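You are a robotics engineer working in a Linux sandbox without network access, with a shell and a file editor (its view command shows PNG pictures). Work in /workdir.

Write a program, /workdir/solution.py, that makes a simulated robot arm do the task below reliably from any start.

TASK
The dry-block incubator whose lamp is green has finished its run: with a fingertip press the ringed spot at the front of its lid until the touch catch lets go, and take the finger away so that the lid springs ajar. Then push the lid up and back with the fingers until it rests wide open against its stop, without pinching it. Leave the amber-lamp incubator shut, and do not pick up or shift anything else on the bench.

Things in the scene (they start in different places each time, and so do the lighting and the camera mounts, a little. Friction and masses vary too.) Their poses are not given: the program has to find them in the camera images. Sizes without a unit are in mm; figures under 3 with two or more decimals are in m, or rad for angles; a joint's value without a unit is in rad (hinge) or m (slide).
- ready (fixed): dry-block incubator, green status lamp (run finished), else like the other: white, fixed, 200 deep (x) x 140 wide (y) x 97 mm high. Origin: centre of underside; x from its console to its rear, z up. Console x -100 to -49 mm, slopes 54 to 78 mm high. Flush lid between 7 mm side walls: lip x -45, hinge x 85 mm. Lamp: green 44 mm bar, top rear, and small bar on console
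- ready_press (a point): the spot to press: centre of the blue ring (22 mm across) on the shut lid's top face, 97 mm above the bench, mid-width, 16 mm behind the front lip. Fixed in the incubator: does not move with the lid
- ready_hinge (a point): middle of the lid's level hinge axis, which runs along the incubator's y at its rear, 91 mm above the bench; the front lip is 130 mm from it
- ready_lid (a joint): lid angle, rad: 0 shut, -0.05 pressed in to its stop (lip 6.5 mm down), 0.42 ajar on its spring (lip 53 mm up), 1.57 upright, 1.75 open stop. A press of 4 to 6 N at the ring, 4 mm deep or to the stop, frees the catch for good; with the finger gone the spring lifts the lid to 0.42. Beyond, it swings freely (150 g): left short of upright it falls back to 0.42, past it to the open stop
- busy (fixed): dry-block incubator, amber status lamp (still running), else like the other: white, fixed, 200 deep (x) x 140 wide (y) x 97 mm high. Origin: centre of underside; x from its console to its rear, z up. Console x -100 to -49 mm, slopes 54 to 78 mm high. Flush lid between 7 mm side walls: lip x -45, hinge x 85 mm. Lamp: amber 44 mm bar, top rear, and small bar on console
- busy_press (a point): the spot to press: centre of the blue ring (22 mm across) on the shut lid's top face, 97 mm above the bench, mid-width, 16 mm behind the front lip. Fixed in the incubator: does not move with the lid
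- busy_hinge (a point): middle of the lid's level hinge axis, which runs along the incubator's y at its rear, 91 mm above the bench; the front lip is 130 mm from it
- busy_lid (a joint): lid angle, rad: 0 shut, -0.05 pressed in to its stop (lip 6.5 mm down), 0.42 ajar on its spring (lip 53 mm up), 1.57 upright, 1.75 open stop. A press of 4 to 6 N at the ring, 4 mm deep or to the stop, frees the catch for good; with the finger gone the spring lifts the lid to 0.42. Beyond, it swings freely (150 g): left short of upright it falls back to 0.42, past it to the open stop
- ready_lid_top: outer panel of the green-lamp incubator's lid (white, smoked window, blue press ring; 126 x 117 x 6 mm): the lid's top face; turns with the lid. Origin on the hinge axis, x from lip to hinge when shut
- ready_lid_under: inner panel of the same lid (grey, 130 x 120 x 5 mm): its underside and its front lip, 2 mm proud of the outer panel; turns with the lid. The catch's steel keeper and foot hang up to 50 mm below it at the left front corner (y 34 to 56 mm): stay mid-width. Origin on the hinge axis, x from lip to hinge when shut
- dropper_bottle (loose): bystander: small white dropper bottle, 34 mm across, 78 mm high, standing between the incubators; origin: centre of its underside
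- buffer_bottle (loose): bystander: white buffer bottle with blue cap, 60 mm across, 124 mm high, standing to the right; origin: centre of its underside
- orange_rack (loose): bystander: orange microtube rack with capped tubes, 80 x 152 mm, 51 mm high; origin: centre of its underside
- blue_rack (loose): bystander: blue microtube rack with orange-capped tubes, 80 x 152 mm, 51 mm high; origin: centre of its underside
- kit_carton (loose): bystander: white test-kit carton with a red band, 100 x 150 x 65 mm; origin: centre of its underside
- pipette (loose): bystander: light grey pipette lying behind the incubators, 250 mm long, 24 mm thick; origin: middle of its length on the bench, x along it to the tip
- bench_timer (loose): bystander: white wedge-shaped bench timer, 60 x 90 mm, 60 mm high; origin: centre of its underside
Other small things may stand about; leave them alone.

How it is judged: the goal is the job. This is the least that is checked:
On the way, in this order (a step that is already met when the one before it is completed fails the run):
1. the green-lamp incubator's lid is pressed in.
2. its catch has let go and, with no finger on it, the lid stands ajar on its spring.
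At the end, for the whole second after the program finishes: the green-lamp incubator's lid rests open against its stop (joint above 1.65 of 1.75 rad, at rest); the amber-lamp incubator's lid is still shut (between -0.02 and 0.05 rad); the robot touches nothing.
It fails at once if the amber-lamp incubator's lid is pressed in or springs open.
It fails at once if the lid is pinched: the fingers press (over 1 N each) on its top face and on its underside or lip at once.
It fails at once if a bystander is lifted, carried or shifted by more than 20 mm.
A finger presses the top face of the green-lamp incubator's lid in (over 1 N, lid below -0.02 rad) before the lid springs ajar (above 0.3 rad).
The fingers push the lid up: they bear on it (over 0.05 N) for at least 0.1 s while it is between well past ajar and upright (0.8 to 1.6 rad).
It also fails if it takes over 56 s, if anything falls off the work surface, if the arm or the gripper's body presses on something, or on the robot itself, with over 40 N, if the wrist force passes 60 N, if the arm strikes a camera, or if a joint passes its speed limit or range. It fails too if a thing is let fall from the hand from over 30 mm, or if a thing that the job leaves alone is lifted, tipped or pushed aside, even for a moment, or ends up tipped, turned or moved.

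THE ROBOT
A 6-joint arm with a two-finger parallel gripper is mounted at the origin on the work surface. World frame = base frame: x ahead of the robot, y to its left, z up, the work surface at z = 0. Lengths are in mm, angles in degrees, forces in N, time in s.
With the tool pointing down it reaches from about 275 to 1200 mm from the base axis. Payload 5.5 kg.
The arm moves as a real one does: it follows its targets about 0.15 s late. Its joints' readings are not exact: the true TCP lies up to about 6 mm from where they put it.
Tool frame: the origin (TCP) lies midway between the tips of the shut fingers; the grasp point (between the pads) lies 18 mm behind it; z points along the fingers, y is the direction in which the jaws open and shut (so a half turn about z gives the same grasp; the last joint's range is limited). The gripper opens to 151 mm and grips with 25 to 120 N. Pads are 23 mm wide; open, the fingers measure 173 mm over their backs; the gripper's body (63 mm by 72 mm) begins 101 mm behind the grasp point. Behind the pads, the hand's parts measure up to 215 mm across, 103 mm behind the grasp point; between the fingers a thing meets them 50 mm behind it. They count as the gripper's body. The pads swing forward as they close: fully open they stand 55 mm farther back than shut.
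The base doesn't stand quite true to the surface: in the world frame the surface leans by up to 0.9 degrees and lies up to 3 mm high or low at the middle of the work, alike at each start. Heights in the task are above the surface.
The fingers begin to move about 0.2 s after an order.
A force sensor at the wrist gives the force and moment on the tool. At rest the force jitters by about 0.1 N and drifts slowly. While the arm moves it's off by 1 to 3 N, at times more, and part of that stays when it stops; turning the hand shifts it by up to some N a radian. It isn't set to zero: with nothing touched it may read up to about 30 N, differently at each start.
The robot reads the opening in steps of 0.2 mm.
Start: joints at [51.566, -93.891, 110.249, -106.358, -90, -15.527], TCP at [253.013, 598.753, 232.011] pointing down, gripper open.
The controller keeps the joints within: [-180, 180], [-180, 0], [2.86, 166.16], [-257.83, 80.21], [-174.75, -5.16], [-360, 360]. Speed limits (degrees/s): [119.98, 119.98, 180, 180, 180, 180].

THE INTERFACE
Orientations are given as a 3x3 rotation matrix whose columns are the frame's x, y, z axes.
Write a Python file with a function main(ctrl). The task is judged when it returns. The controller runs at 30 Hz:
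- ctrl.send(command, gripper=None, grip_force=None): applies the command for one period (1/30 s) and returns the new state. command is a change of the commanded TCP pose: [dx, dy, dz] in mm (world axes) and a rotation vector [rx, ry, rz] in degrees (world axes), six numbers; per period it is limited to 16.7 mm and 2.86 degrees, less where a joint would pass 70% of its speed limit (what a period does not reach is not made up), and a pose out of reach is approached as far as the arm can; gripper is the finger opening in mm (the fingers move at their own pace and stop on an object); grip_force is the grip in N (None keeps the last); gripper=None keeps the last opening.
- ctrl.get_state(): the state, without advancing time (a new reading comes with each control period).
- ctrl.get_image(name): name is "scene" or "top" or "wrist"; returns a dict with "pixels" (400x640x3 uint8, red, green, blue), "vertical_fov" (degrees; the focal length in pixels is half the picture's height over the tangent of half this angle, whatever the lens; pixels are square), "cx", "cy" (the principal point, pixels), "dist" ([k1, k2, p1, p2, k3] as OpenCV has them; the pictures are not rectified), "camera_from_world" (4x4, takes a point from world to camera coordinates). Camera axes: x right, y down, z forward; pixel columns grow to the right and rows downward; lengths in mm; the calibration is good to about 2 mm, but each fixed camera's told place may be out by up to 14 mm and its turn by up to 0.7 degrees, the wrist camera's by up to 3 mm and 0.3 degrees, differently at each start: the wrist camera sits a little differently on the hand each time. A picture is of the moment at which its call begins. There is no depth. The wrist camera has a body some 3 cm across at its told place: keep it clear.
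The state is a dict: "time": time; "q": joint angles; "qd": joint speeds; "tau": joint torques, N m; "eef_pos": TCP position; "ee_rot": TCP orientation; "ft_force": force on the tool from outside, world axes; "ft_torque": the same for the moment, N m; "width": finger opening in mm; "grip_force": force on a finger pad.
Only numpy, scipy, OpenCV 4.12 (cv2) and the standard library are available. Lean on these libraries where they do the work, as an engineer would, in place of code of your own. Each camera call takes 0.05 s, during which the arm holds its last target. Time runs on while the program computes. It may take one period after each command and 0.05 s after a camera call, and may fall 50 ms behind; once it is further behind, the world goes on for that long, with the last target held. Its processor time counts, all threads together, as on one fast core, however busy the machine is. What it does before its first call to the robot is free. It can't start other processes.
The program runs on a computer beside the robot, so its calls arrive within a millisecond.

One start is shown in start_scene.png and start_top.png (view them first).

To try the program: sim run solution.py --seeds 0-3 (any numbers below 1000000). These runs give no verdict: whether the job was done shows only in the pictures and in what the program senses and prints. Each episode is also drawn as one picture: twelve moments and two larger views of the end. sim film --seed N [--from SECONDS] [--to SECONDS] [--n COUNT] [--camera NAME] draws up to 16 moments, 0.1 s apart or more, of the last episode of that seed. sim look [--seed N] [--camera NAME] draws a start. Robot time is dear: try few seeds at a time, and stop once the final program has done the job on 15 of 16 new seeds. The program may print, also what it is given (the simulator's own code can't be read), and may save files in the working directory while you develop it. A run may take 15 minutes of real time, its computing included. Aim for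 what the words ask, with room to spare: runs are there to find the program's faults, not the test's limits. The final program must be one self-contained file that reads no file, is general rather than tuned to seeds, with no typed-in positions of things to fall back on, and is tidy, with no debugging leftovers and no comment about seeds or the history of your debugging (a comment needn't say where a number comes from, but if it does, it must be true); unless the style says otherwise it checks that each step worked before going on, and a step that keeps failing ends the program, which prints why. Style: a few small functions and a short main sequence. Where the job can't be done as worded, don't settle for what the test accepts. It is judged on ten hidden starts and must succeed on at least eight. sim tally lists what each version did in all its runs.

View /workdir/start_scene.png

View /workdir/start_top.png

```bash
cd /workdir; ls -la; sim --help; nproc; python3 -V
```

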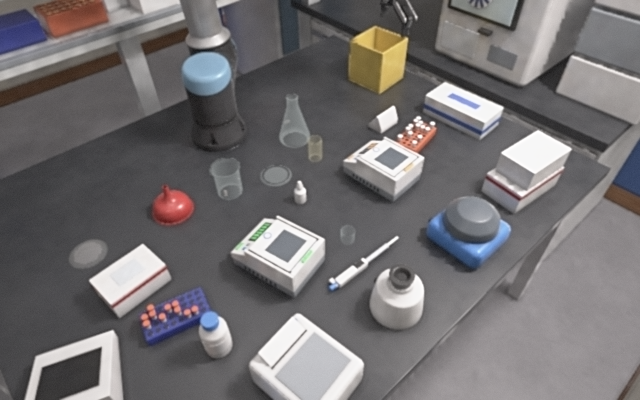

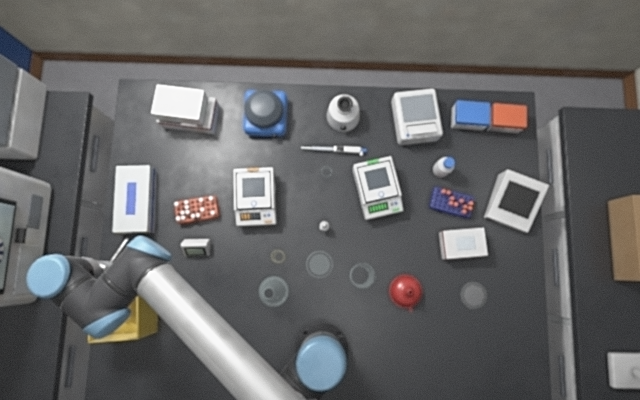

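```text
total 700
drwxr-xr-x  3 agent agent   4096 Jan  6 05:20 .
drwxr-xr-x 23 root  root    4096 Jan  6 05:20 ..
drwxr-xr-x  2 agent agent   4096 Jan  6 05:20 pics
-rw-r--r--  1 agent agent 352338 Jan  1  1970 start_scene.png
-rw-r--r--  1 agent agent 347131 Jan  1  1970 start_top.png
usage: sim [-h] {run,look,film,tally} ...

positional arguments:
  {run,look,film,tally}

options:
  -h, --help            show this help message and exit
4
Python 3.13.15
```

```bash
cd /workdir; for c in run look film tally; do sim $c --help; done; ls pics; for s in 1 2 3 4 5 6; do sim look --seed $s --camera top; done; sim look --seed 1 --camera wrist
```

```text
usage: sim run [-h] [--seeds SEEDS] [--film] program

positional arguments:
  program

options:
  -h, --help     show this help message and exit
  --seeds SEEDS
  --film
usage: sim look [-h] [--seed SEED] [--camera CAMERA]

options:
  -h, --help       show this help message and exit
  --seed SEED
  --camera CAMERA
usage: sim film [-h] [--seed SEED] [--from START] [--to STOP] [--n N]
                [--camera CAMERA]

options:
  -h, --help       show this help message and exit
  --seed SEED
  --from START
  --to STOP
  --n N
  --camera CAMERA
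usage: sim tally [-h] [program]

positional arguments:
  program

options:
  -h, --help  show this help message and exit
picture: /workdir/pics/look_1.png
picture: /workdir/pics/look_2.png
picture: /workdir/pics/look_3.png
picture: /workdir/pics/look_4.png
picture: /workdir/pics/look_5.png
picture: /workdir/pics/look_6.png
picture: /workdir/pics/look_7.png
```

```bash
cd /workdir; python3 -c "
import cv2,numpy as np
ims=[cv2.imread(f'pics/look_{i}.png') for i in range(1,8)]
print([i.shape for i in ims])
cv2.imwrite('m.png',np.vstack([np.hstack(ims[i:i+2]) for i in (0,2,4)]))"
```

View /workdir/m.png

View /workdir/pics/look_7.png

```text
[(400, 640, 3), (400, 640, 3), (400, 640, 3), (400, 640, 3), (400, 640, 3), (400, 640, 3), (400, 640, 3)]
```

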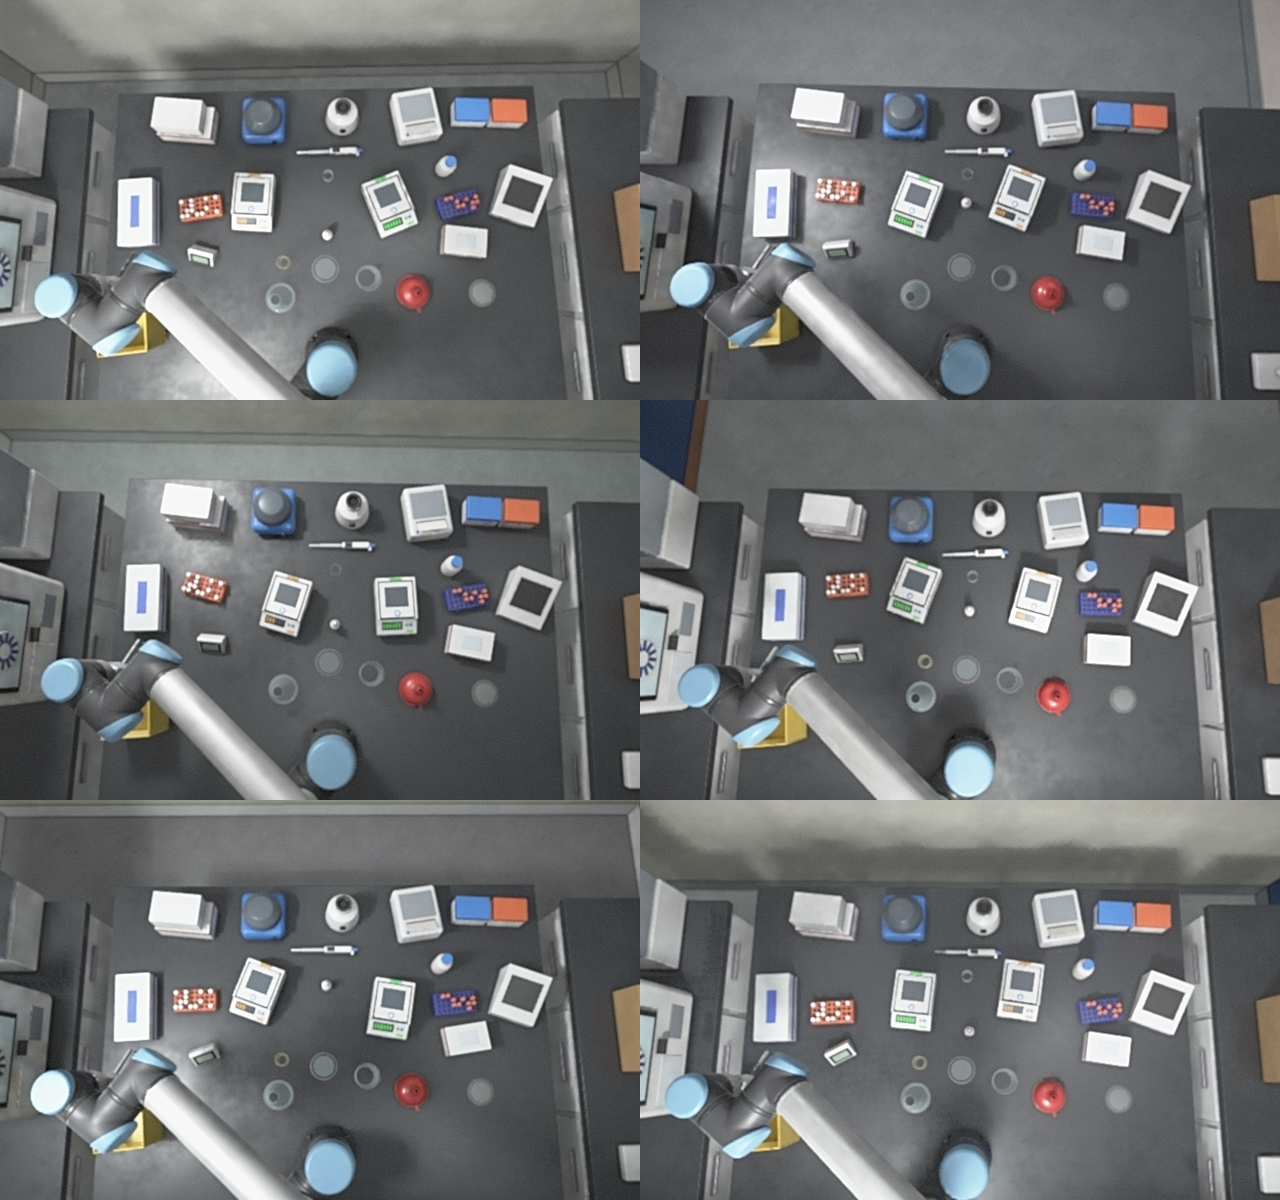

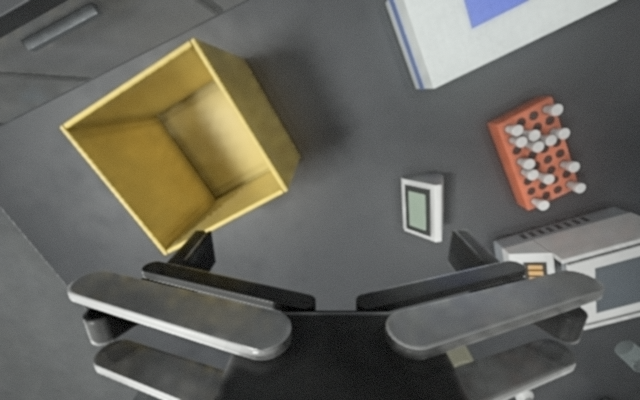

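```bash
cd /workdir; mkdir -p d; cat > probe.py <<'E'
import numpy as np, cv2, pickle, time
from scipy.spatial.transform import Rotation as Ro
np.set_printoptions(precision=3,suppress=True)
def main(ctrl):
    s=ctrl.get_state(); print(s)
    out={}
    for n in('top','scene','wrist'):
        im=ctrl.get_image(n); out[n]=(im,s); print(n,{k:v for k,v in im.items() if k!='pixels'})
    T=np.eye(4);T[:3,:3]=s['ee_rot'];T[:3,3]=s['eef_pos']
    print('cam in tool',np.linalg.inv(T)@np.linalg.inv(out['wrist'][0]['camera_from_world']))
    pickle.dump(out,open('d/p0.pkl','wb'))
    for i in range(60): s=ctrl.send([0,0,2,0,0,0],gripper=0)
    im=ctrl.get_image('wrist'); cv2.imwrite('d/closed.png',np.array(im['pixels'])[...,::-1]); print(s)
E
sim run probe.py --seeds 1
```

```text
seed 1: ran (3.5 s)
  peaks (forces smoothed over 0.04 s; joint_speed as a share of its limit): {'wrist_N': 0.7, 'joint_speed': 0.04}
  printed:
    {'time': 0.0, 'q': array([  51.566,  -93.89 ,  110.249, -106.358,  -90.   ,  -15.527]), 'qd': array([-0.019,  0.019, -0.12 ,  0.025,  0.144,  0.092]), 'tau': array([ -0.33 , -38.981, -47.388,  -4.596,   0.04 ,   0.04 ]), 'eef_pos': array([253.013, 598.755, 232.008]), 'ee_rot': array([[ 0.389,  0.921,  0.   ],
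           [ 0.921, -0.389,  0.   ],
           [ 0.   ,  0.   , -1.   ]]), 'ft_force': array([  1.662, -10.209,  -4.681]), 'ft_torque': array([-0.098,  0.051, -0.124]), 'grip_force': 0.0, 'width': 150.85199999999998}
    top {'vertical_fov': 48.89470799928915, 'cx': 330.6375260402375, 'cy': 197.70173666346267, 'dist': array([-0.008,  0.   ,  0.   ,  0.   ,  0.   ]), 'camera_from_world': array([[  -0.02 ,   -1.   ,   -0.002,   23.953],
           [  -0.985,    0.02 ,   -0.17 ,  547.104],
           [   0.17 ,   -0.002,   -0.985, 1573.472],
           [   0.   ,    0.   ,    0.   ,    1.   ]])}
    scene {'vertical_fov': 48.22339001684554, 'cx': 320.18049504710774, 'cy': 200.62374128629716, 'dist': array([0.023, 0.   , 0.   , 0.   , 0.   ]), 'camera_from_world': array([[   0.693,    0.721,   -0.   , -382.22 ],
           [   0.51 ,   -0.49 ,   -0.707, -220.038],
           [  -0.51 ,    0.49 ,   -0.707, 1586.651],
           [   0.   ,    0.   ,    0.   ,    1.   ]])}
    wrist {'vertical_fov': 67.96059476926696, 'cx': 324.17165984935286, 'cy': 196.6148738214536, 'dist': array([-0.004,  0.   ,  0.   ,  0.   ,  0.   ]), 'camera_from_world': array([[  0.921,  -0.39 ,  -0.   ,   6.604],
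           [ -0.366,  -0.864,   0.345, 540.655],
           [ -0.135,  -0.318,  -0.939, 683.496],
           [  0.   ,   0.   ,   0.   ,   1.   ]])}
    cam in tool [[  -0.      -0.939   -0.345   93.332]
     [   1.      -0.      -0.      -6.255]
     [   0.      -0.345    0.939 -222.866]
     [   0.       0.       0.       1.   ]]
    {'time': 2.15, 'q': array([ 51.566, -95.873, 100.617, -94.744, -90.   , -15.527]), 'qd': array([ 0.066, -0.583, -5.653,  6.114,  0.111, -0.008]), 'tau': array([ -0.316, -37.084, -49.004,  -4.525,   0.055,  -0.028]), 'eef_pos': array([253.032, 598.769, 343.797]), 'ee_rot': array([[ 0.389,  0.921,  0.   ],
           [ 0.921, -0.389,  0.   ],
           [ 0.   , -0.   , -1.   ]]), 'ft_force': array([ 1.693, -9.664, -5.014]), 'ft_torque': array([-0.125,  0.053, -0.125]), 'grip_force': 0.0, 'width': 0.0}
seed 1 drawn, picture: /workdir/pics/film_1_1.png
1 run
```

```bash
cd /workdir; cat > t.py <<'E'
import cv2,numpy as np
ims=[cv2.imread(f'pics/look_{i}.png') for i in range(1,7)]
rows=[]
for im in ims:
    hsv=cv2.cvtColor(im,cv2.COLOR_BGR2HSV)
    b,g,r=[im[...,i].astype(int) for i in range(3)]
    m=((g-np.maximum(r,b))>25).astype(np.uint8)
    n,l,st,c=cv2.connectedComponentsWithStats(m)
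    print([(st[i,4],c[i].round(1).tolist()) for i in range(1,n)])
    rows.append(cv2.resize(im[145:255,210:440],None,fx=3,fy=3,interpolation=cv2.INTER_CUBIC))
cv2.imwrite('m.png',np.vstack([np.hstack(rows[i:i+2]) for i in (0,2,4)]))
E
python3 t.py
```

View /workdir/m.png

View /workdir/d/closed.png

```text
[(np.int32(53), [380.0, 178.5]), (np.int32(139), [392.2, 223.7]), (np.int32(10), [410.3, 222.8])]
[(np.int32(57), [283.9, 178.1]), (np.int32(128), [263.1, 220.4]), (np.int32(7), [278.0, 232.0])]
[(np.int32(49), [395.0, 178.2]), (np.int32(119), [391.8, 225.5]), (np.int32(12), [409.2, 230.9])]
[(np.int32(51), [282.1, 164.4]), (np.int32(113), [261.6, 205.8]), (np.int32(10), [275.9, 217.2])]
[(np.int32(56), [395.3, 180.7]), (np.int32(131), [382.7, 226.5]), (np.int32(12), [399.2, 235.1])]
[(np.int32(42), [275.7, 172.7]), (np.int32(123), [264.9, 218.8])]
```

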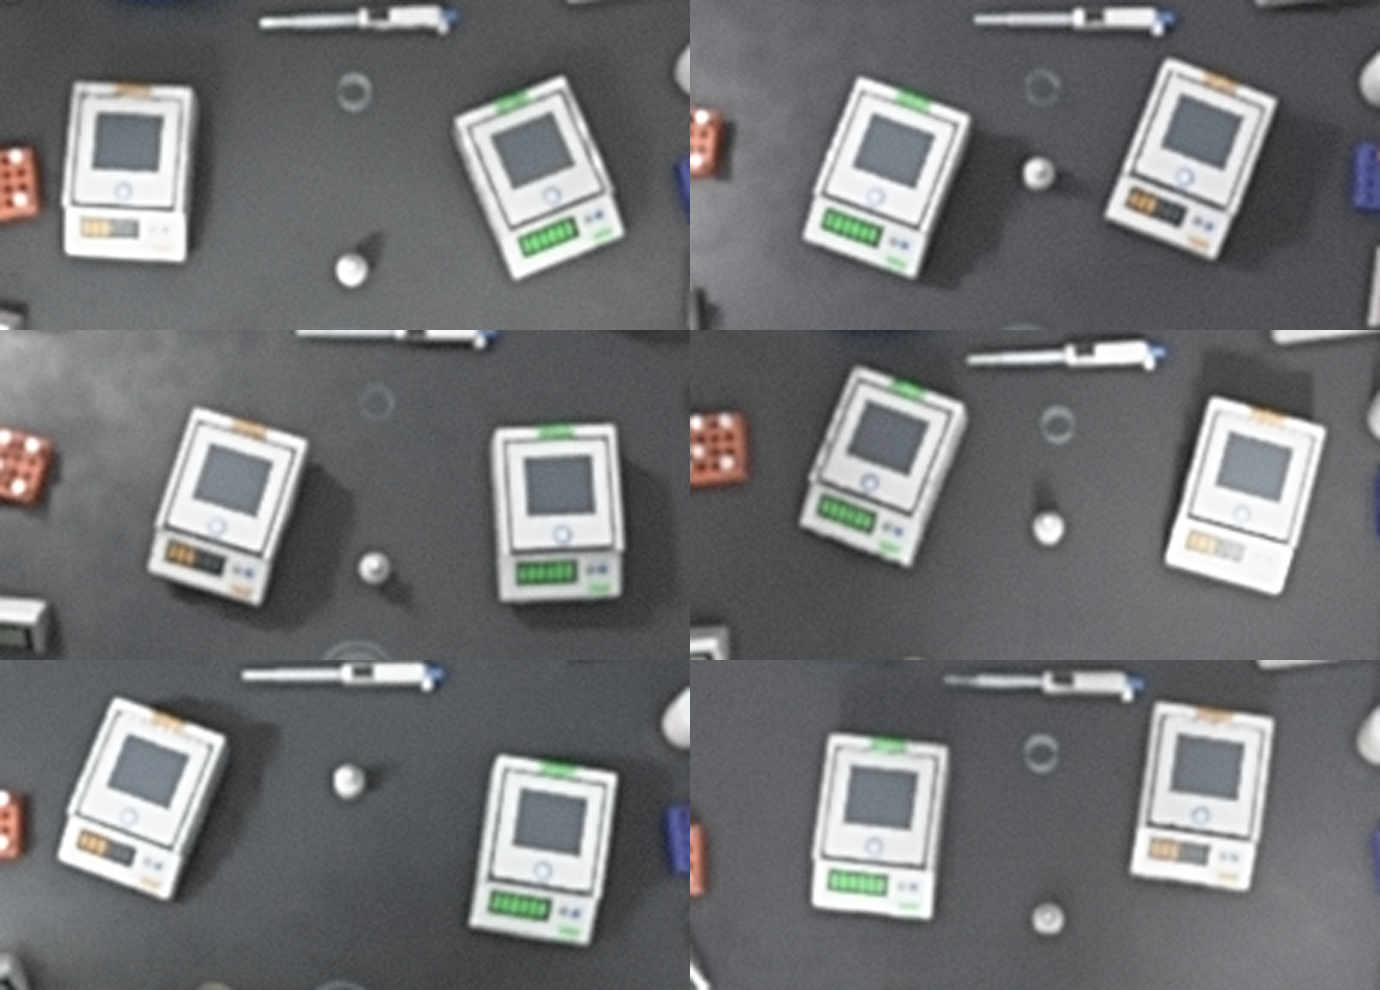

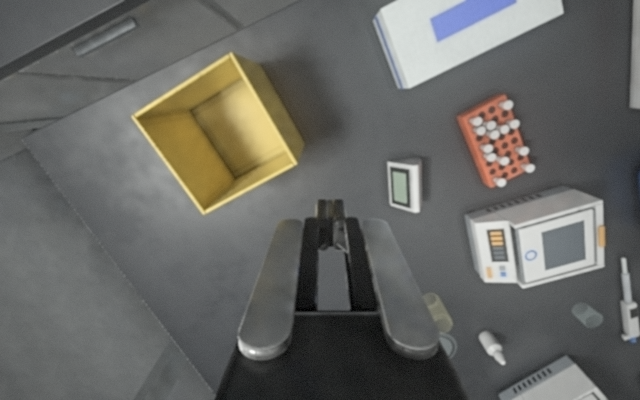

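```bash
cd /workdir; cat > probe.py <<'E'
import numpy as np, cv2, pickle, time
from scipy.spatial.transform import Rotation as Ro
np.set_printoptions(precision=2,suppress=True)
def back(im,px,z):
    f=200/np.tan(np.radians(im['vertical_fov'])/2);K=np.array([[f,0,im['cx']],[0,f,im['cy']],[0,0,1]])
    n=cv2.undistortPoints(np.array(px,float).reshape(-1,1,2),K,np.array(im['dist']))[0,0]
    T=np.linalg.inv(im['camera_from_world']);d=T[:3,:3]@[*n,1]
    return T[:3,3]+d*(z-T[2,3])/d[2]
def main(ctrl):
    s=ctrl.get_state();P=s['eef_pos'].copy();R=Ro.from_matrix(s['ee_rot'])
    def go(p,r,T):
        nonlocal P,R
        n=int(T*30);u=np.linspace(0,1,n+1);u=np.diff(u*u*(3-2*u));dp=p-P;dr=(r*R.inv()).as_rotvec(degrees=True)
        for k in u: ctrl.send([*(dp*k),*(dr*k)],gripper=0)
        P=p;R=r
        for k in range(15): s=ctrl.send([0]*6)
        print(s['eef_pos']-p,s['q'],s['ft_force'])
    out=[]
    im=ctrl.get_image('top');out.append((im,s))
    a=np.array(im['pixels']).astype(int);m=((a[...,1]-np.maximum(a[...,0],a[...,2]))>25).astype(np.uint8)
    n,l,st,c=cv2.connectedComponentsWithStats(m);o=np.argsort(-st[1:,4])+1
    d=back(im,c[o[0]],68);b=back(im,c[o[1]],97);print(d,b,np.linalg.norm((b-d)[:2]))
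    yaw=np.arctan2(*(b-d)[[1,0]])+0.11
    Rz=Ro.from_euler('z',yaw);ring=b+Rz.apply([-122,0,0]);print(ring,np.degrees(yaw))
    D=Rz*Ro.from_euler('x',np.pi)
    go(P+[0,0,70],R,.8)
    for off,t,T in(([0,0,150],0,3),([-30,0,70],0,1.2),([0,0,30],0,1),([-60,0,60],45,2)):
        go(ring+Rz.apply(off),Rz*Ro.from_euler('y',-t,degrees=True)*Ro.from_euler('x',np.pi),T)
        out.append((ctrl.get_image('wrist'),ctrl.get_state()))
    out.append((ctrl.get_image('scene'),ctrl.get_state()))
    pickle.dump(out,open(f'd/h{int(abs(ring[1]))}.pkl','wb'))
E
sim run probe.py --seeds 4; sim run probe.py --seeds 1; python3 -c "
import pickle,glob,cv2,numpy as np
r=[]
for f in sorted(glob.glob('d/h*.pkl')):
    o=pickle.load(open(f,'rb'));r.append(np.vstack([i['pixels'] for i,s in o[1:]]))
cv2.imwrite('m.png',np.hstack(r)[...,::-1])"
```

View /workdir/m.png

```text
seed 4: ran (12.1 s)
  peaks (forces smoothed over 0.04 s; joint_speed as a share of its limit): {'wrist_N': 0.81, 'joint_speed': 0.2}
  printed:
    [515.95 255.75  68.  ] [663.63 181.83  97.  ] 165.1500887770753
    [549.2  224.13  97.  ] -20.289259096900103
    [0.   0.01 0.01] [ 51.57 -95.4  104.42 -99.02 -90.   -15.53] [-12.41  -0.94  -3.9 ]
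    [0. 0. 0.] [   5.14 -100.06  114.02 -103.97  -90.     25.43] [-12.49  -0.44  -3.82]
    [ 0.01 -0.    0.01] [   6.51  -99.7   122.19 -112.5   -90.     26.79] [-12.29  -0.5   -3.55]
    [ 0.01 -0.    0.01] [   5.14  -95.52  123.11 -117.58  -90.     25.43] [-12.57  -0.36  -3.83]
    [0. 0. 0.] [  31.41 -102.58  147.45 -166.66 -123.7    41.84] [-12.43  -0.47  -3.95]
seed 4 drawn, picture: /workdir/pics/film_2_4.png
1 run
seed 1: ran (12.1 s)
  peaks (forces smoothed over 0.04 s; joint_speed as a share of its limit): {'wrist_N': 0.94, 'joint_speed': 0.51}
  printed:
    [ 444.55 -206.29   68.  ] [ 605.48 -165.5    97.  ] 166.01833275816463
    [ 491.23 -208.28   97.  ] 20.523964524189317
    [-0. -0. -0.] [ 51.57 -95.4  104.42 -99.02 -90.   -15.53] [  1.75 -10.27  -4.8 ]
    [-0.  0.  0.] [ -42.01 -106.43  118.79 -102.36  -90.    -62.53] [  1.51 -10.04  -4.81]
    [0.   0.01 0.  ] [ -45.15 -106.31  127.09 -110.78  -90.    -65.67] [  1.42 -10.03  -4.68]
    [0.   0.   0.01] [ -42.01 -101.96  128.37 -116.4   -90.    -62.53] [  1.35 -10.22  -4.42]
    [-0.01 -0.01 -0.  ] [ -90.65 -120.27  144.02  -93.89  -48.75 -118.71] [  1.45 -10.24  -4.79]
seed 1 drawn, picture: /workdir/pics/film_3_1.png
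1 run
```

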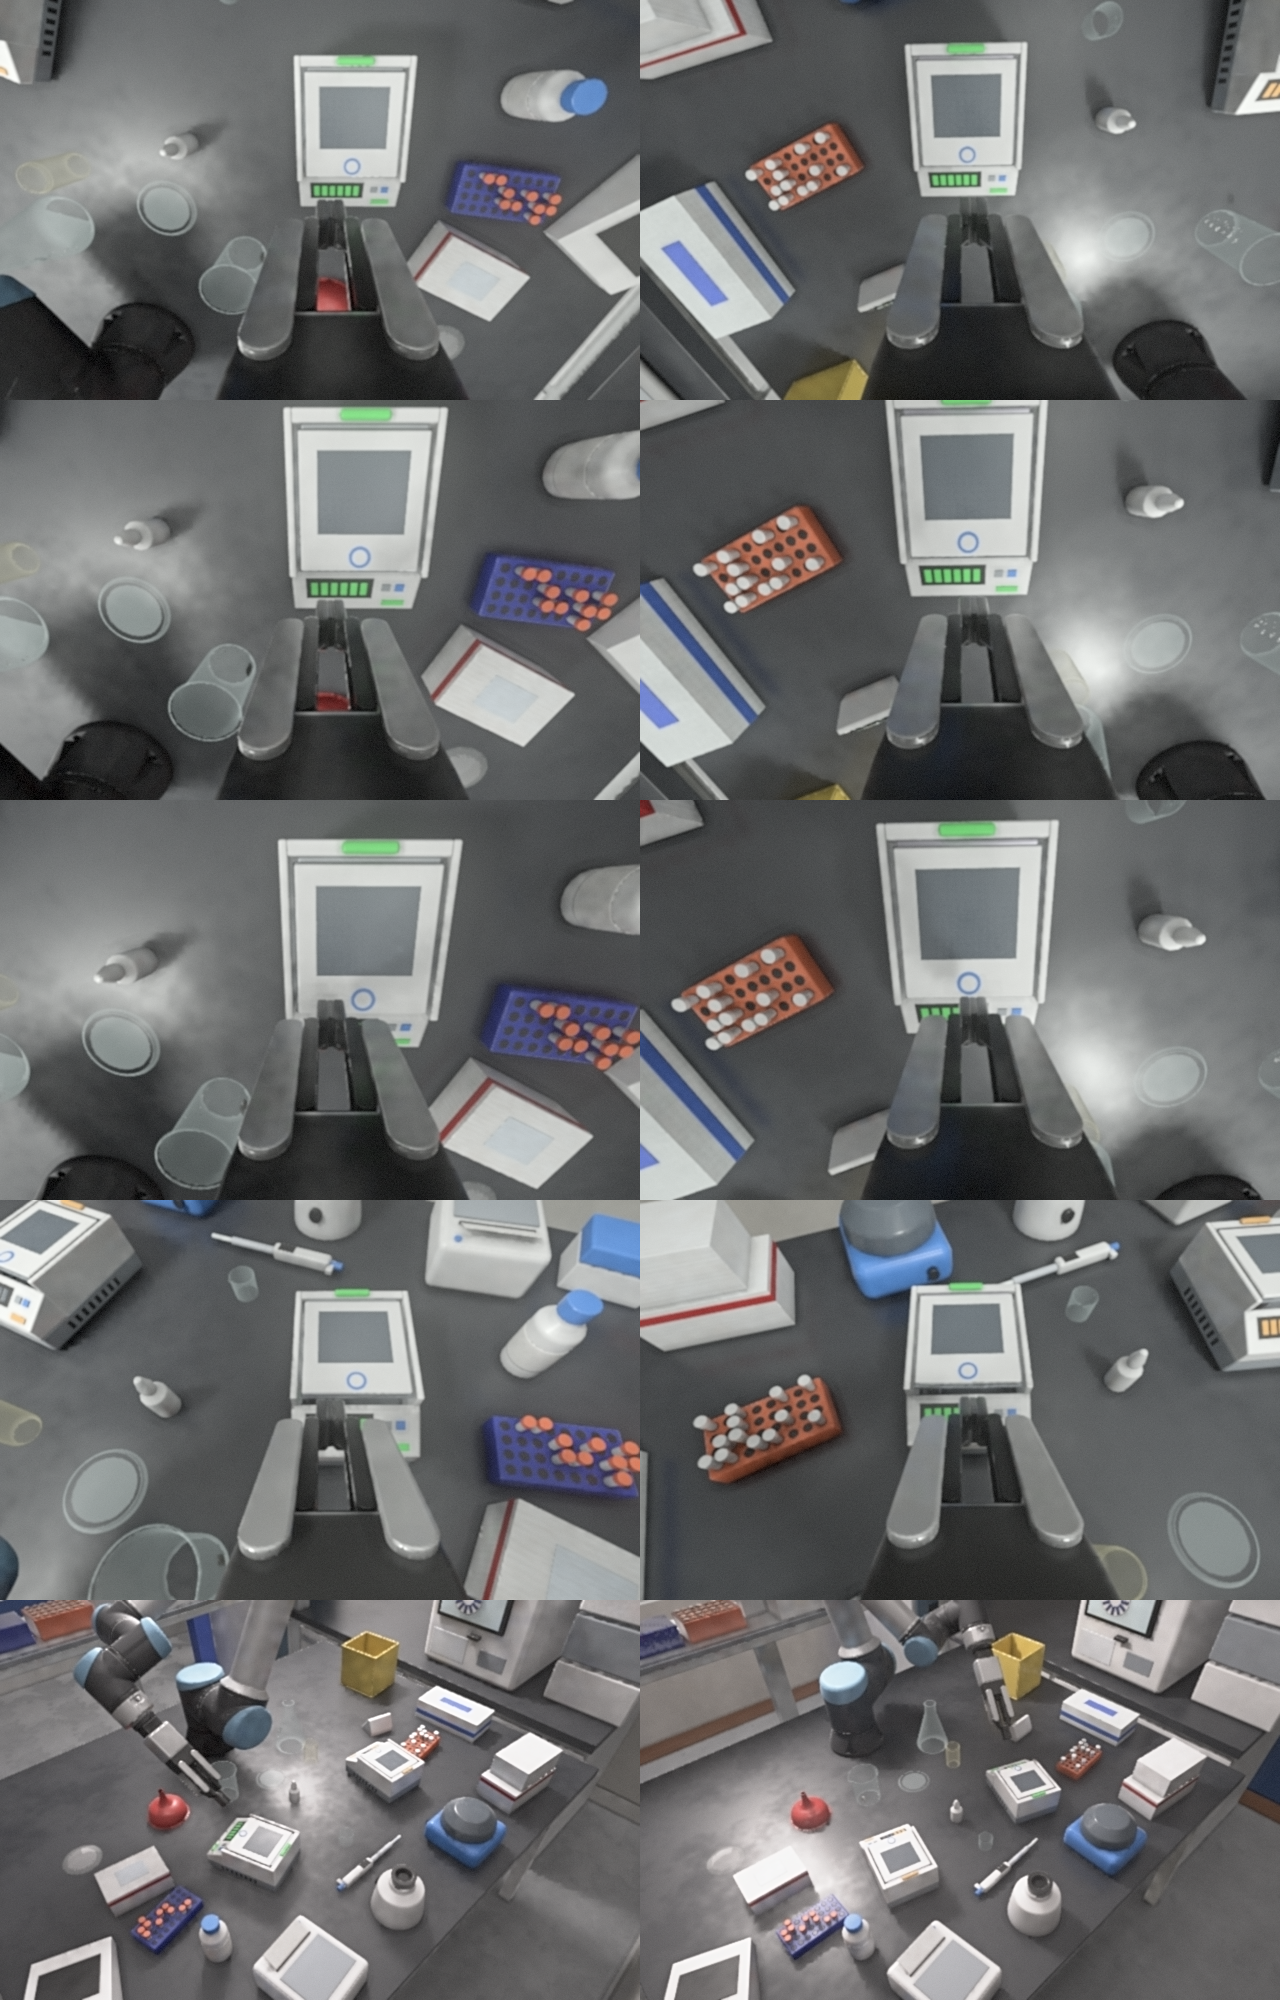

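```bash
cd /workdir; for s in $(seq 10 49); do sim look --seed $s --camera top; done | awk '{print $2}' > looks.txt; cat > t.py <<'E'
import cv2,numpy as np,pickle,glob
from probe import back
im0=pickle.load(open('d/p0.pkl','rb'))['top'][0]
rows=[]
for f in open('looks.txt').read().split():
    im=cv2.imread(f)
    b,g,r=[im[...,i].astype(int) for i in range(3)]
    G=(g-np.maximum(r,b));m=(G>25).astype(np.uint8)
    n,l,st,c=cv2.connectedComponentsWithStats(m);o=np.argsort(-st[1:,4])+1
    d=back(im0,c[o[0]],68);b=back(im0,c[o[1]],97);yaw=np.arctan2(*(b-d)[[1,0]])+0.11
    print([(int(st[i,4]),int(G[l==i].max())) for i in o],(b[:2]-122*np.array([np.cos(yaw),np.sin(yaw)])).round(),np.degrees(yaw).round(),np.linalg.norm((b-d)[:2]).round())
    rows.append(im[140:260,200:450])
cv2.imwrite('m.png',np.vstack([np.hstack(rows[i:i+5]) for i in range(0,40,5)]))
for f in glob.glob('d/h*.pkl'):
  for im,s in pickle.load(open(f,'rb'))[1:5]:
    T=np.eye(4);T[:3,:3]=s['ee_rot'];T[:3,3]=s['eef_pos']
    def fk(q):
        A=np.eye(4)
        for t,d,a,al in zip(np.radians(q),[180.7,0,0,174.15,119.85,116.55],[0,-612.7,-571.55,0,0,0],np.radians([90,0,0,90,-90,0])):
            c,s_=np.cos(t),np.sin(t);ca,sa=np.cos(al),np.sin(al)
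            A=A@np.array([[c,-s_*ca,s_*sa,a*c],[s_,c*ca,-c*sa,a*s_],[0,sa,ca,d],[0,0,0,1]])
        return np.diag([-1,-1,1,1])@A
    print((np.linalg.inv(T)@np.linalg.inv(im['camera_from_world']))[:3,3],(np.linalg.inv(fk(s['q']))@T)[:3].ravel())
E
python3 t.py
```

View /workdir/m.png

```text
[(100, 53), (32, 39)] [583. 211.] -19.0 167.0
[(141, 83), (58, 60)] [477. 229.] -22.0 165.0
[(135, 73), (53, 55), (10, 33)] [ 492. -214.] -16.0 167.0
[(121, 65), (47, 48), (9, 32)] [ 478. -128.] -12.0 167.0
[(120, 67), (43, 47), (11, 32)] [ 535. -185.] 14.0 168.0
[(106, 55), (42, 45), (9, 29)] [550. 270.] -23.0 166.0
[(139, 79), (50, 56), (9, 32)] [ 510. -267.] -7.0 167.0
[(125, 70), (48, 54), (5, 29)] [556. 175.] -8.0 170.0
[(92, 53), (48, 52)] [ 569. -187.] -22.0 169.0
[(126, 69), (50, 55), (10, 32)] [ 484. -140.] -21.0 167.0
[(121, 64), (43, 47)] [ 509. -236.] -0.0 168.0
[(115, 62), (34, 40), (9, 31)] [530. 276.] -19.0 169.0
[(120, 65), (52, 55), (11, 32)] [ 510. -144.] 7.0 170.0
[(113, 63), (48, 52), (13, 35)] [557. 257.] -20.0 167.0
[(105, 56), (49, 52), (4, 27)] [ 505. -201.] -2.0 168.0
[(105, 58), (42, 48), (4, 26)] [498. 170.] -6.0 166.0
[(101, 54), (43, 44)] [523. 186.] 7.0 167.0
[(109, 57), (45, 50), (14, 33)] [ 564. -164.] -11.0 168.0
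[(100, 53), (49, 52), (7, 29)] [537. 280.] -23.0 166.0
[(131, 72), (52, 54), (15, 34)] [470. 223.] -10.0 169.0
[(124, 66), (46, 47), (12, 35)] [475. 226.] 5.0 168.0
[(50, 51), (40, 32)] [ 579. -225.] 174.0 179.0
[(136, 75), (52, 55), (11, 32)] [ 550. -121.] -8.0 169.0
[(124, 66), (62, 59), (13, 35)] [ 532. -220.] -13.0 170.0
[(106, 55), (39, 44), (6, 30)] [476. 280.] 4.0 167.0
[(134, 73), (52, 53)] [ 470. -278.] 20.0 169.0
[(108, 58), (40, 44), (5, 27)] [496. 245.] -6.0 169.0
[(134, 74), (55, 54), (12, 34)] [ 487. -224.] 9.0 169.0
[(115, 61), (49, 54), (10, 31)] [537. 181.] 4.0 167.0
[(121, 66), (39, 45), (12, 34)] [ 519. -139.] -9.0 166.0
[(126, 68), (55, 54), (9, 31)] [ 518. -142.] -21.0 167.0
[(119, 61), (48, 50), (9, 31)] [575. 269.] 14.0 170.0
[(118, 61), (49, 49), (9, 31)] [564. 237.] 6.0 170.0
[(132, 69), (40, 44), (13, 35)] [537. 169.] 14.0 170.0
[(127, 68), (51, 51), (10, 32)] [472. 190.] 22.0 168.0
[(141, 75), (59, 58)] [531. 221.] 14.0 170.0
Traceback (most recent call last):
  File "/workdir/t.py", line 10, in <module>
    d=back(im0,c[o[0]],68);b=back(im0,c[o[1]],97);yaw=np.arctan2(*(b-d)[[1,0]])+0.11
                                        ~^^^
IndexError: index 1 is out of bounds for axis 0 with size 1
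```

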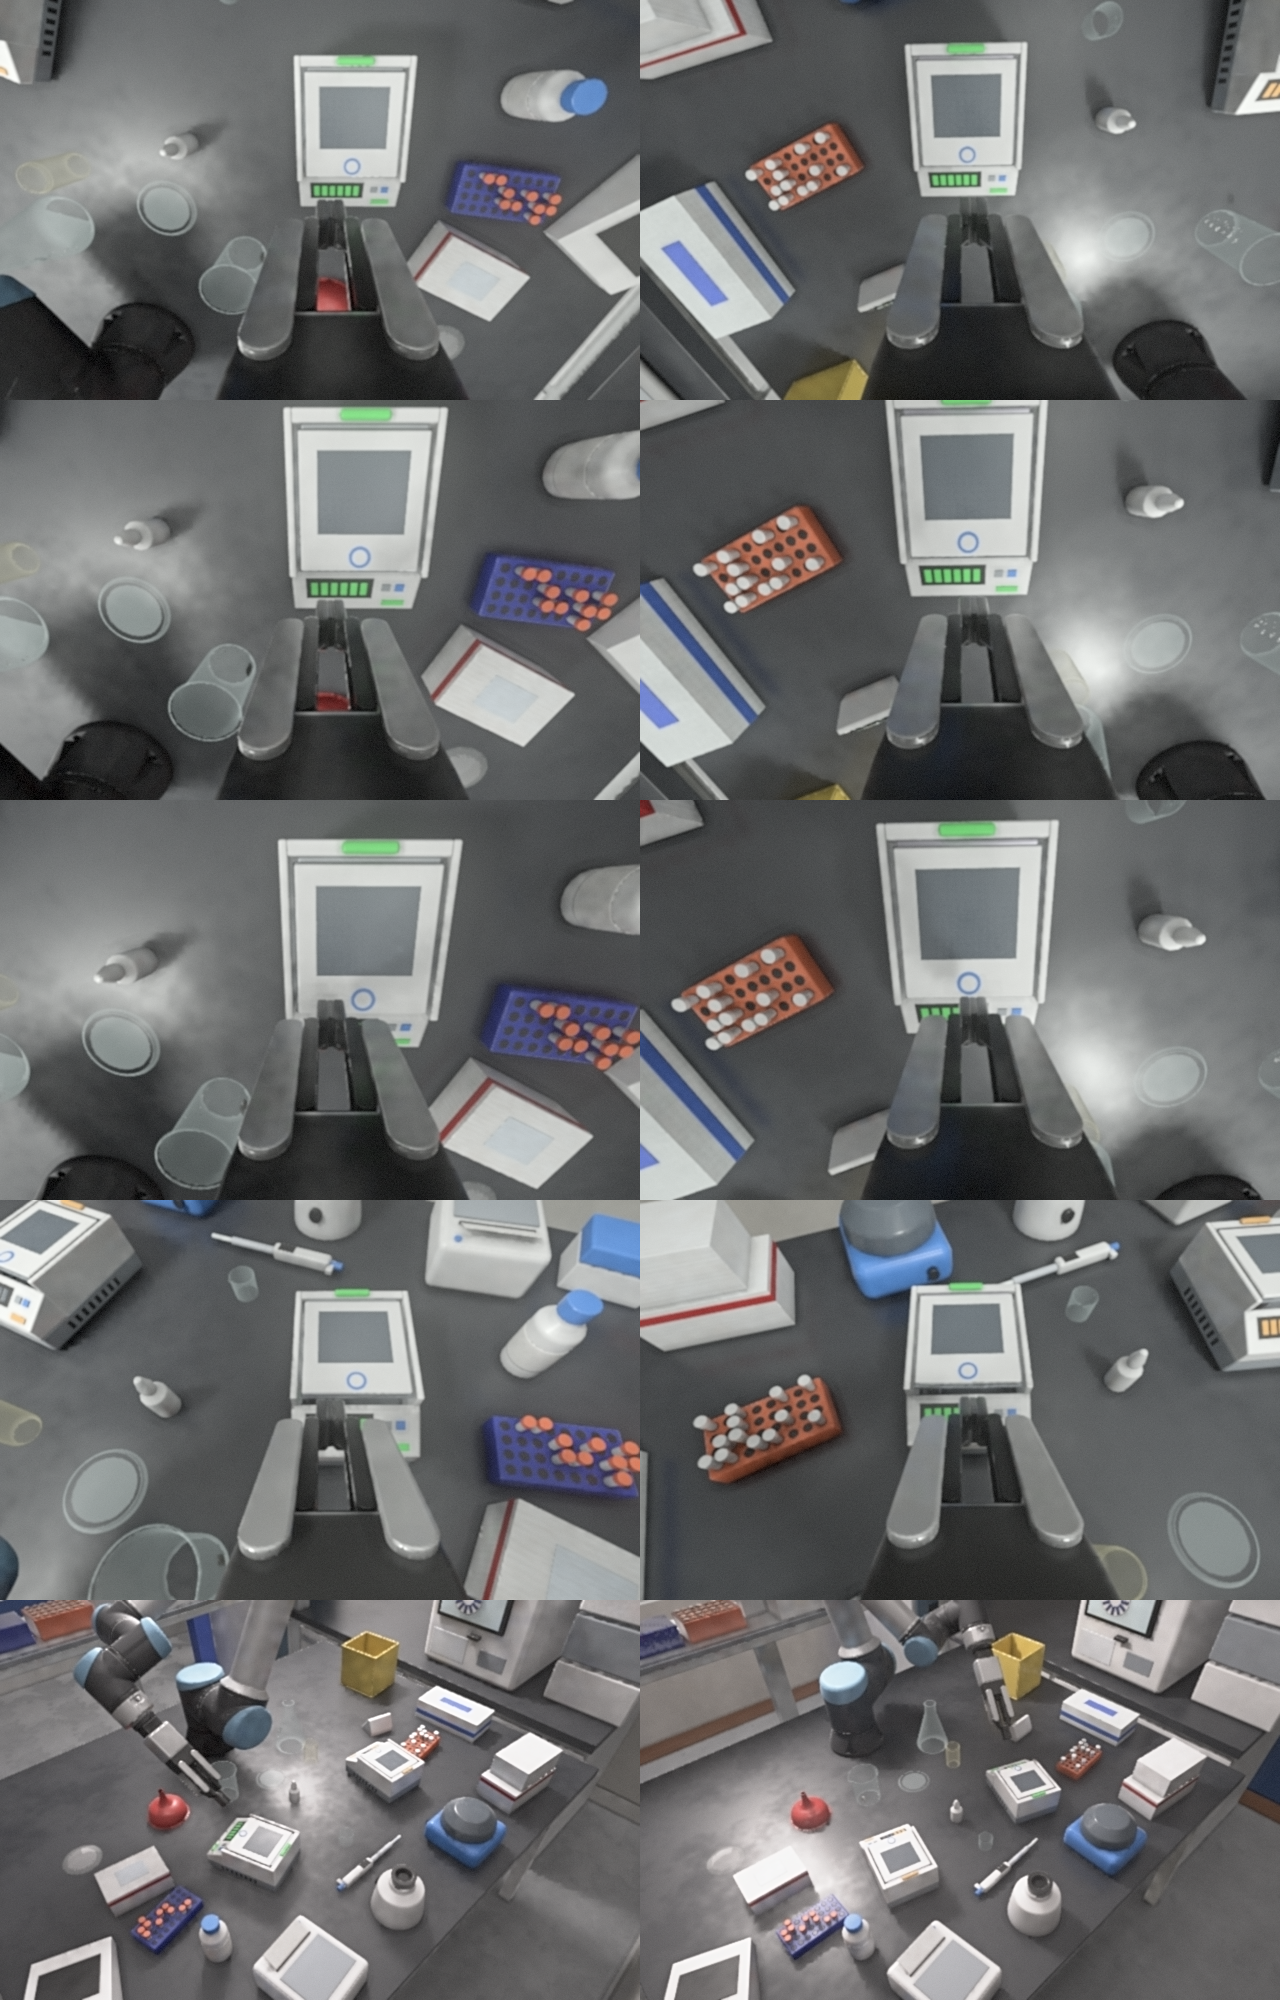

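```bash
cd /workdir; sed -i 's/^    d=back(im0/    if n<3: o=[1,1]\n    d=back(im0/' t.py; python3 t.py | tail -22
```

View /workdir/m.png

```text
[(127, 68), (51, 51), (10, 32)] [472. 190.] 22.0 168.0
[(141, 75), (59, 58)] [531. 221.] 14.0 170.0
[(50, 52), (50, 52)] [804. 239.] -152.0 9.0
[(127, 70), (44, 49), (10, 32)] [548. 274.] -18.0 169.0
[(135, 74), (54, 57), (15, 37)] [525. 233.] 6.0 169.0
[(114, 61), (45, 50), (12, 34)] [498. 233.] 6.0 167.0
[  93.33   -6.25 -222.88] [  0.     1.    -0.     0.32  -1.     0.    -0.     0.33  -0.     0.
   1.   282.48]
[  93.33   -6.26 -222.87] [  0.     1.     0.     0.32  -1.     0.    -0.     0.3   -0.    -0.
   1.   282.41]
[  93.33   -6.25 -222.85] [  0.     1.    -0.     0.29  -1.     0.     0.     0.27   0.     0.
   1.   282.36]
[  93.33   -6.26 -222.86] [  0.     1.    -0.     0.35  -1.     0.    -0.    -0.69  -0.     0.
   1.   282.4 ]
[  93.33   -6.25 -222.86] [  0.     1.    -0.    -0.35  -1.     0.    -0.     0.35   0.     0.
   1.   282.51]
[  93.33   -6.26 -222.86] [  0.     1.    -0.    -0.35  -1.     0.     0.     0.32   0.     0.
   1.   282.43]
[  93.33   -6.25 -222.86] [  0.     1.     0.    -0.29  -1.     0.    -0.     0.32  -0.     0.
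   1.   282.37]
[  93.34   -6.25 -222.87] [  0.     1.    -0.    -0.53  -1.     0.    -0.    -0.55  -0.     0.
   1.   282.73]
```

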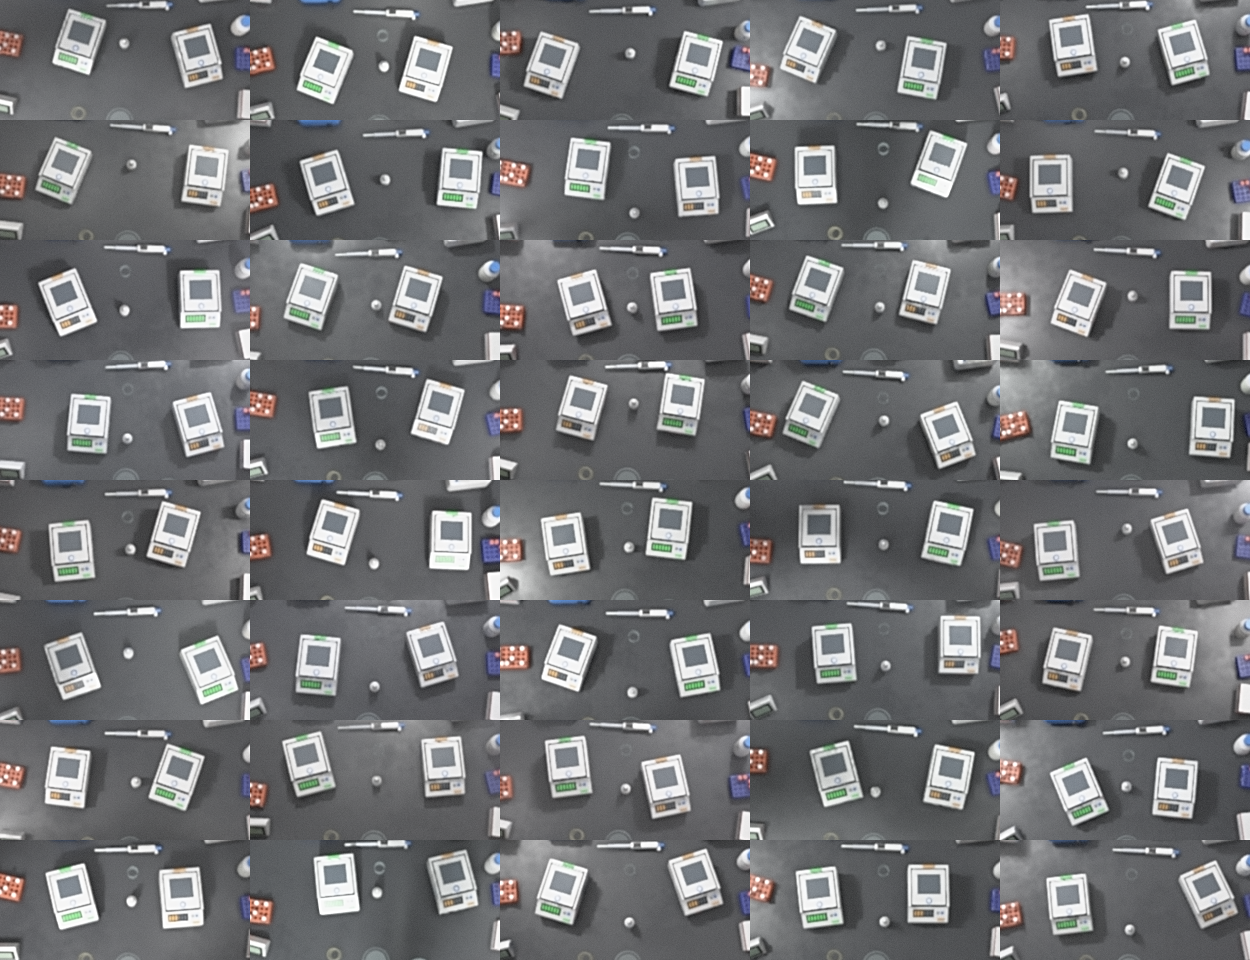

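```bash
cd /workdir; cat > t2.py <<'E'
import cv2,numpy as np,pickle,glob
from probe import back
def blob(m,im,z=97):
    n,l,st,c=cv2.connectedComponentsWithStats(m.astype(np.uint8));return l,st,c
out=[]
for f in sorted(glob.glob('d/h*.pkl')):
  for im,s in pickle.load(open(f,'rb'))[1:4]:
    a=np.array(im['pixels']).astype(int)
    l,st,c=blob((a[...,2]-a[...,0]>35),im);i=min((i for i in range(1,len(c)) if st[i,4]>40),key=lambda i:np.hypot(c[i,0]-340,c[i,1]-155));ring=back(im,c[i],97)
    l,st,c=blob((a[...,1]-np.maximum(a[...,0],a[...,2])>25),im);i=min((i for i in range(1,len(c)) if st[i,4]>40),key=lambda i:c[i,1]);lamp=back(im,c[i],97)
    d=lamp-ring;ex=d/np.linalg.norm(d);ey=np.cross([0,0,1],ex);print(ring,np.linalg.norm(d),np.degrees(np.arctan2(d[1],d[0])))
    X,Y=np.meshgrid(np.arange(-40,140,.5),np.arange(-80,80,.5));P=ring+X[...,None]*ex+Y[...,None]*ey
    T=im['camera_from_world'];fo=200/np.tan(np.radians(im['vertical_fov'])/2);K=np.array([[fo,0,im['cx']],[0,fo,im['cy']],[0,0,1]])
    uv=cv2.projectPoints(P.reshape(-1,3)@T[:3,:3].T+T[:3,3],np.zeros(3),np.zeros(3),K,im['dist'])[0].reshape(*X.shape,2).astype(np.float32)
    o=cv2.remap(np.array(im['pixels']),uv,None,cv2.INTER_LINEAR);out.append(o)
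    e=lambda v,x0:(np.nonzero(np.diff(v<170))[0]*.5+.25+x0)
    print('  x',e(o[160,:,0],-40),'y',e(o[:,200,0],-80),'lamp',e(o[:,324,0],-80))
cv2.imwrite('m.png',np.vstack([np.hstack(out[:3]),np.hstack(out[3:])])[...,::-1])
E
python3 t2.py
```

View /workdir/m.png

```text
[ 535.42 -421.17   97.  ] 241.94084701481182 70.54968653911278
  x [-38.25 -26.25] y [] lamp [34.75 45.75 52.25]
[ 499.94 -235.43   97.  ] 124.0414385978501 20.232325058391673
  x [-21.75 -16.75 -14.25 -11.75  -8.75   7.25  10.25  22.25  95.75 111.75] y [-70.25 -63.25 -58.25 -41.75  41.75  59.25  64.25  70.75] lamp [-69.75 -22.25  21.75  70.75]
[ 499.65 -236.03   97.  ] 124.37284548535082 20.56949255442586
  x [-17.25 -16.25 -15.75 -12.75  -7.75   5.75  12.25  21.25  96.25 112.25] y [-69.25 -64.25 -57.75 -42.25  42.25  59.25  64.75  70.75] lamp [-69.75 -22.75  21.75  70.75]
[555.02 566.52  97.  ] 403.8562876987158 -72.28938038459673
  x [ 91.75 101.75 120.25 133.75 137.25] y [] lamp [-5.75  3.25 13.25 21.75 27.75 39.25 42.25 56.75]
[562.71 222.23  97.  ] 117.97588670949298 -19.080075073644128
  x [-22.75 -16.25 -14.25 -10.75  -7.75   6.75  10.25  21.25  94.25 108.75] y [-69.25 -62.75 -57.75 -41.25  41.75  56.25  62.75  66.75] lamp []
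[563.61 221.74  97.  ] 120.22821927334022 -19.47632921472167
  x [-13.75 -12.25  -8.25   5.75   9.75  20.75  93.75 108.25] y [-68.75 -62.25 -57.75 -41.25  41.75  55.75  63.25  66.75] lamp [-68.75 -21.75  22.75  61.25  62.75  67.25]
```

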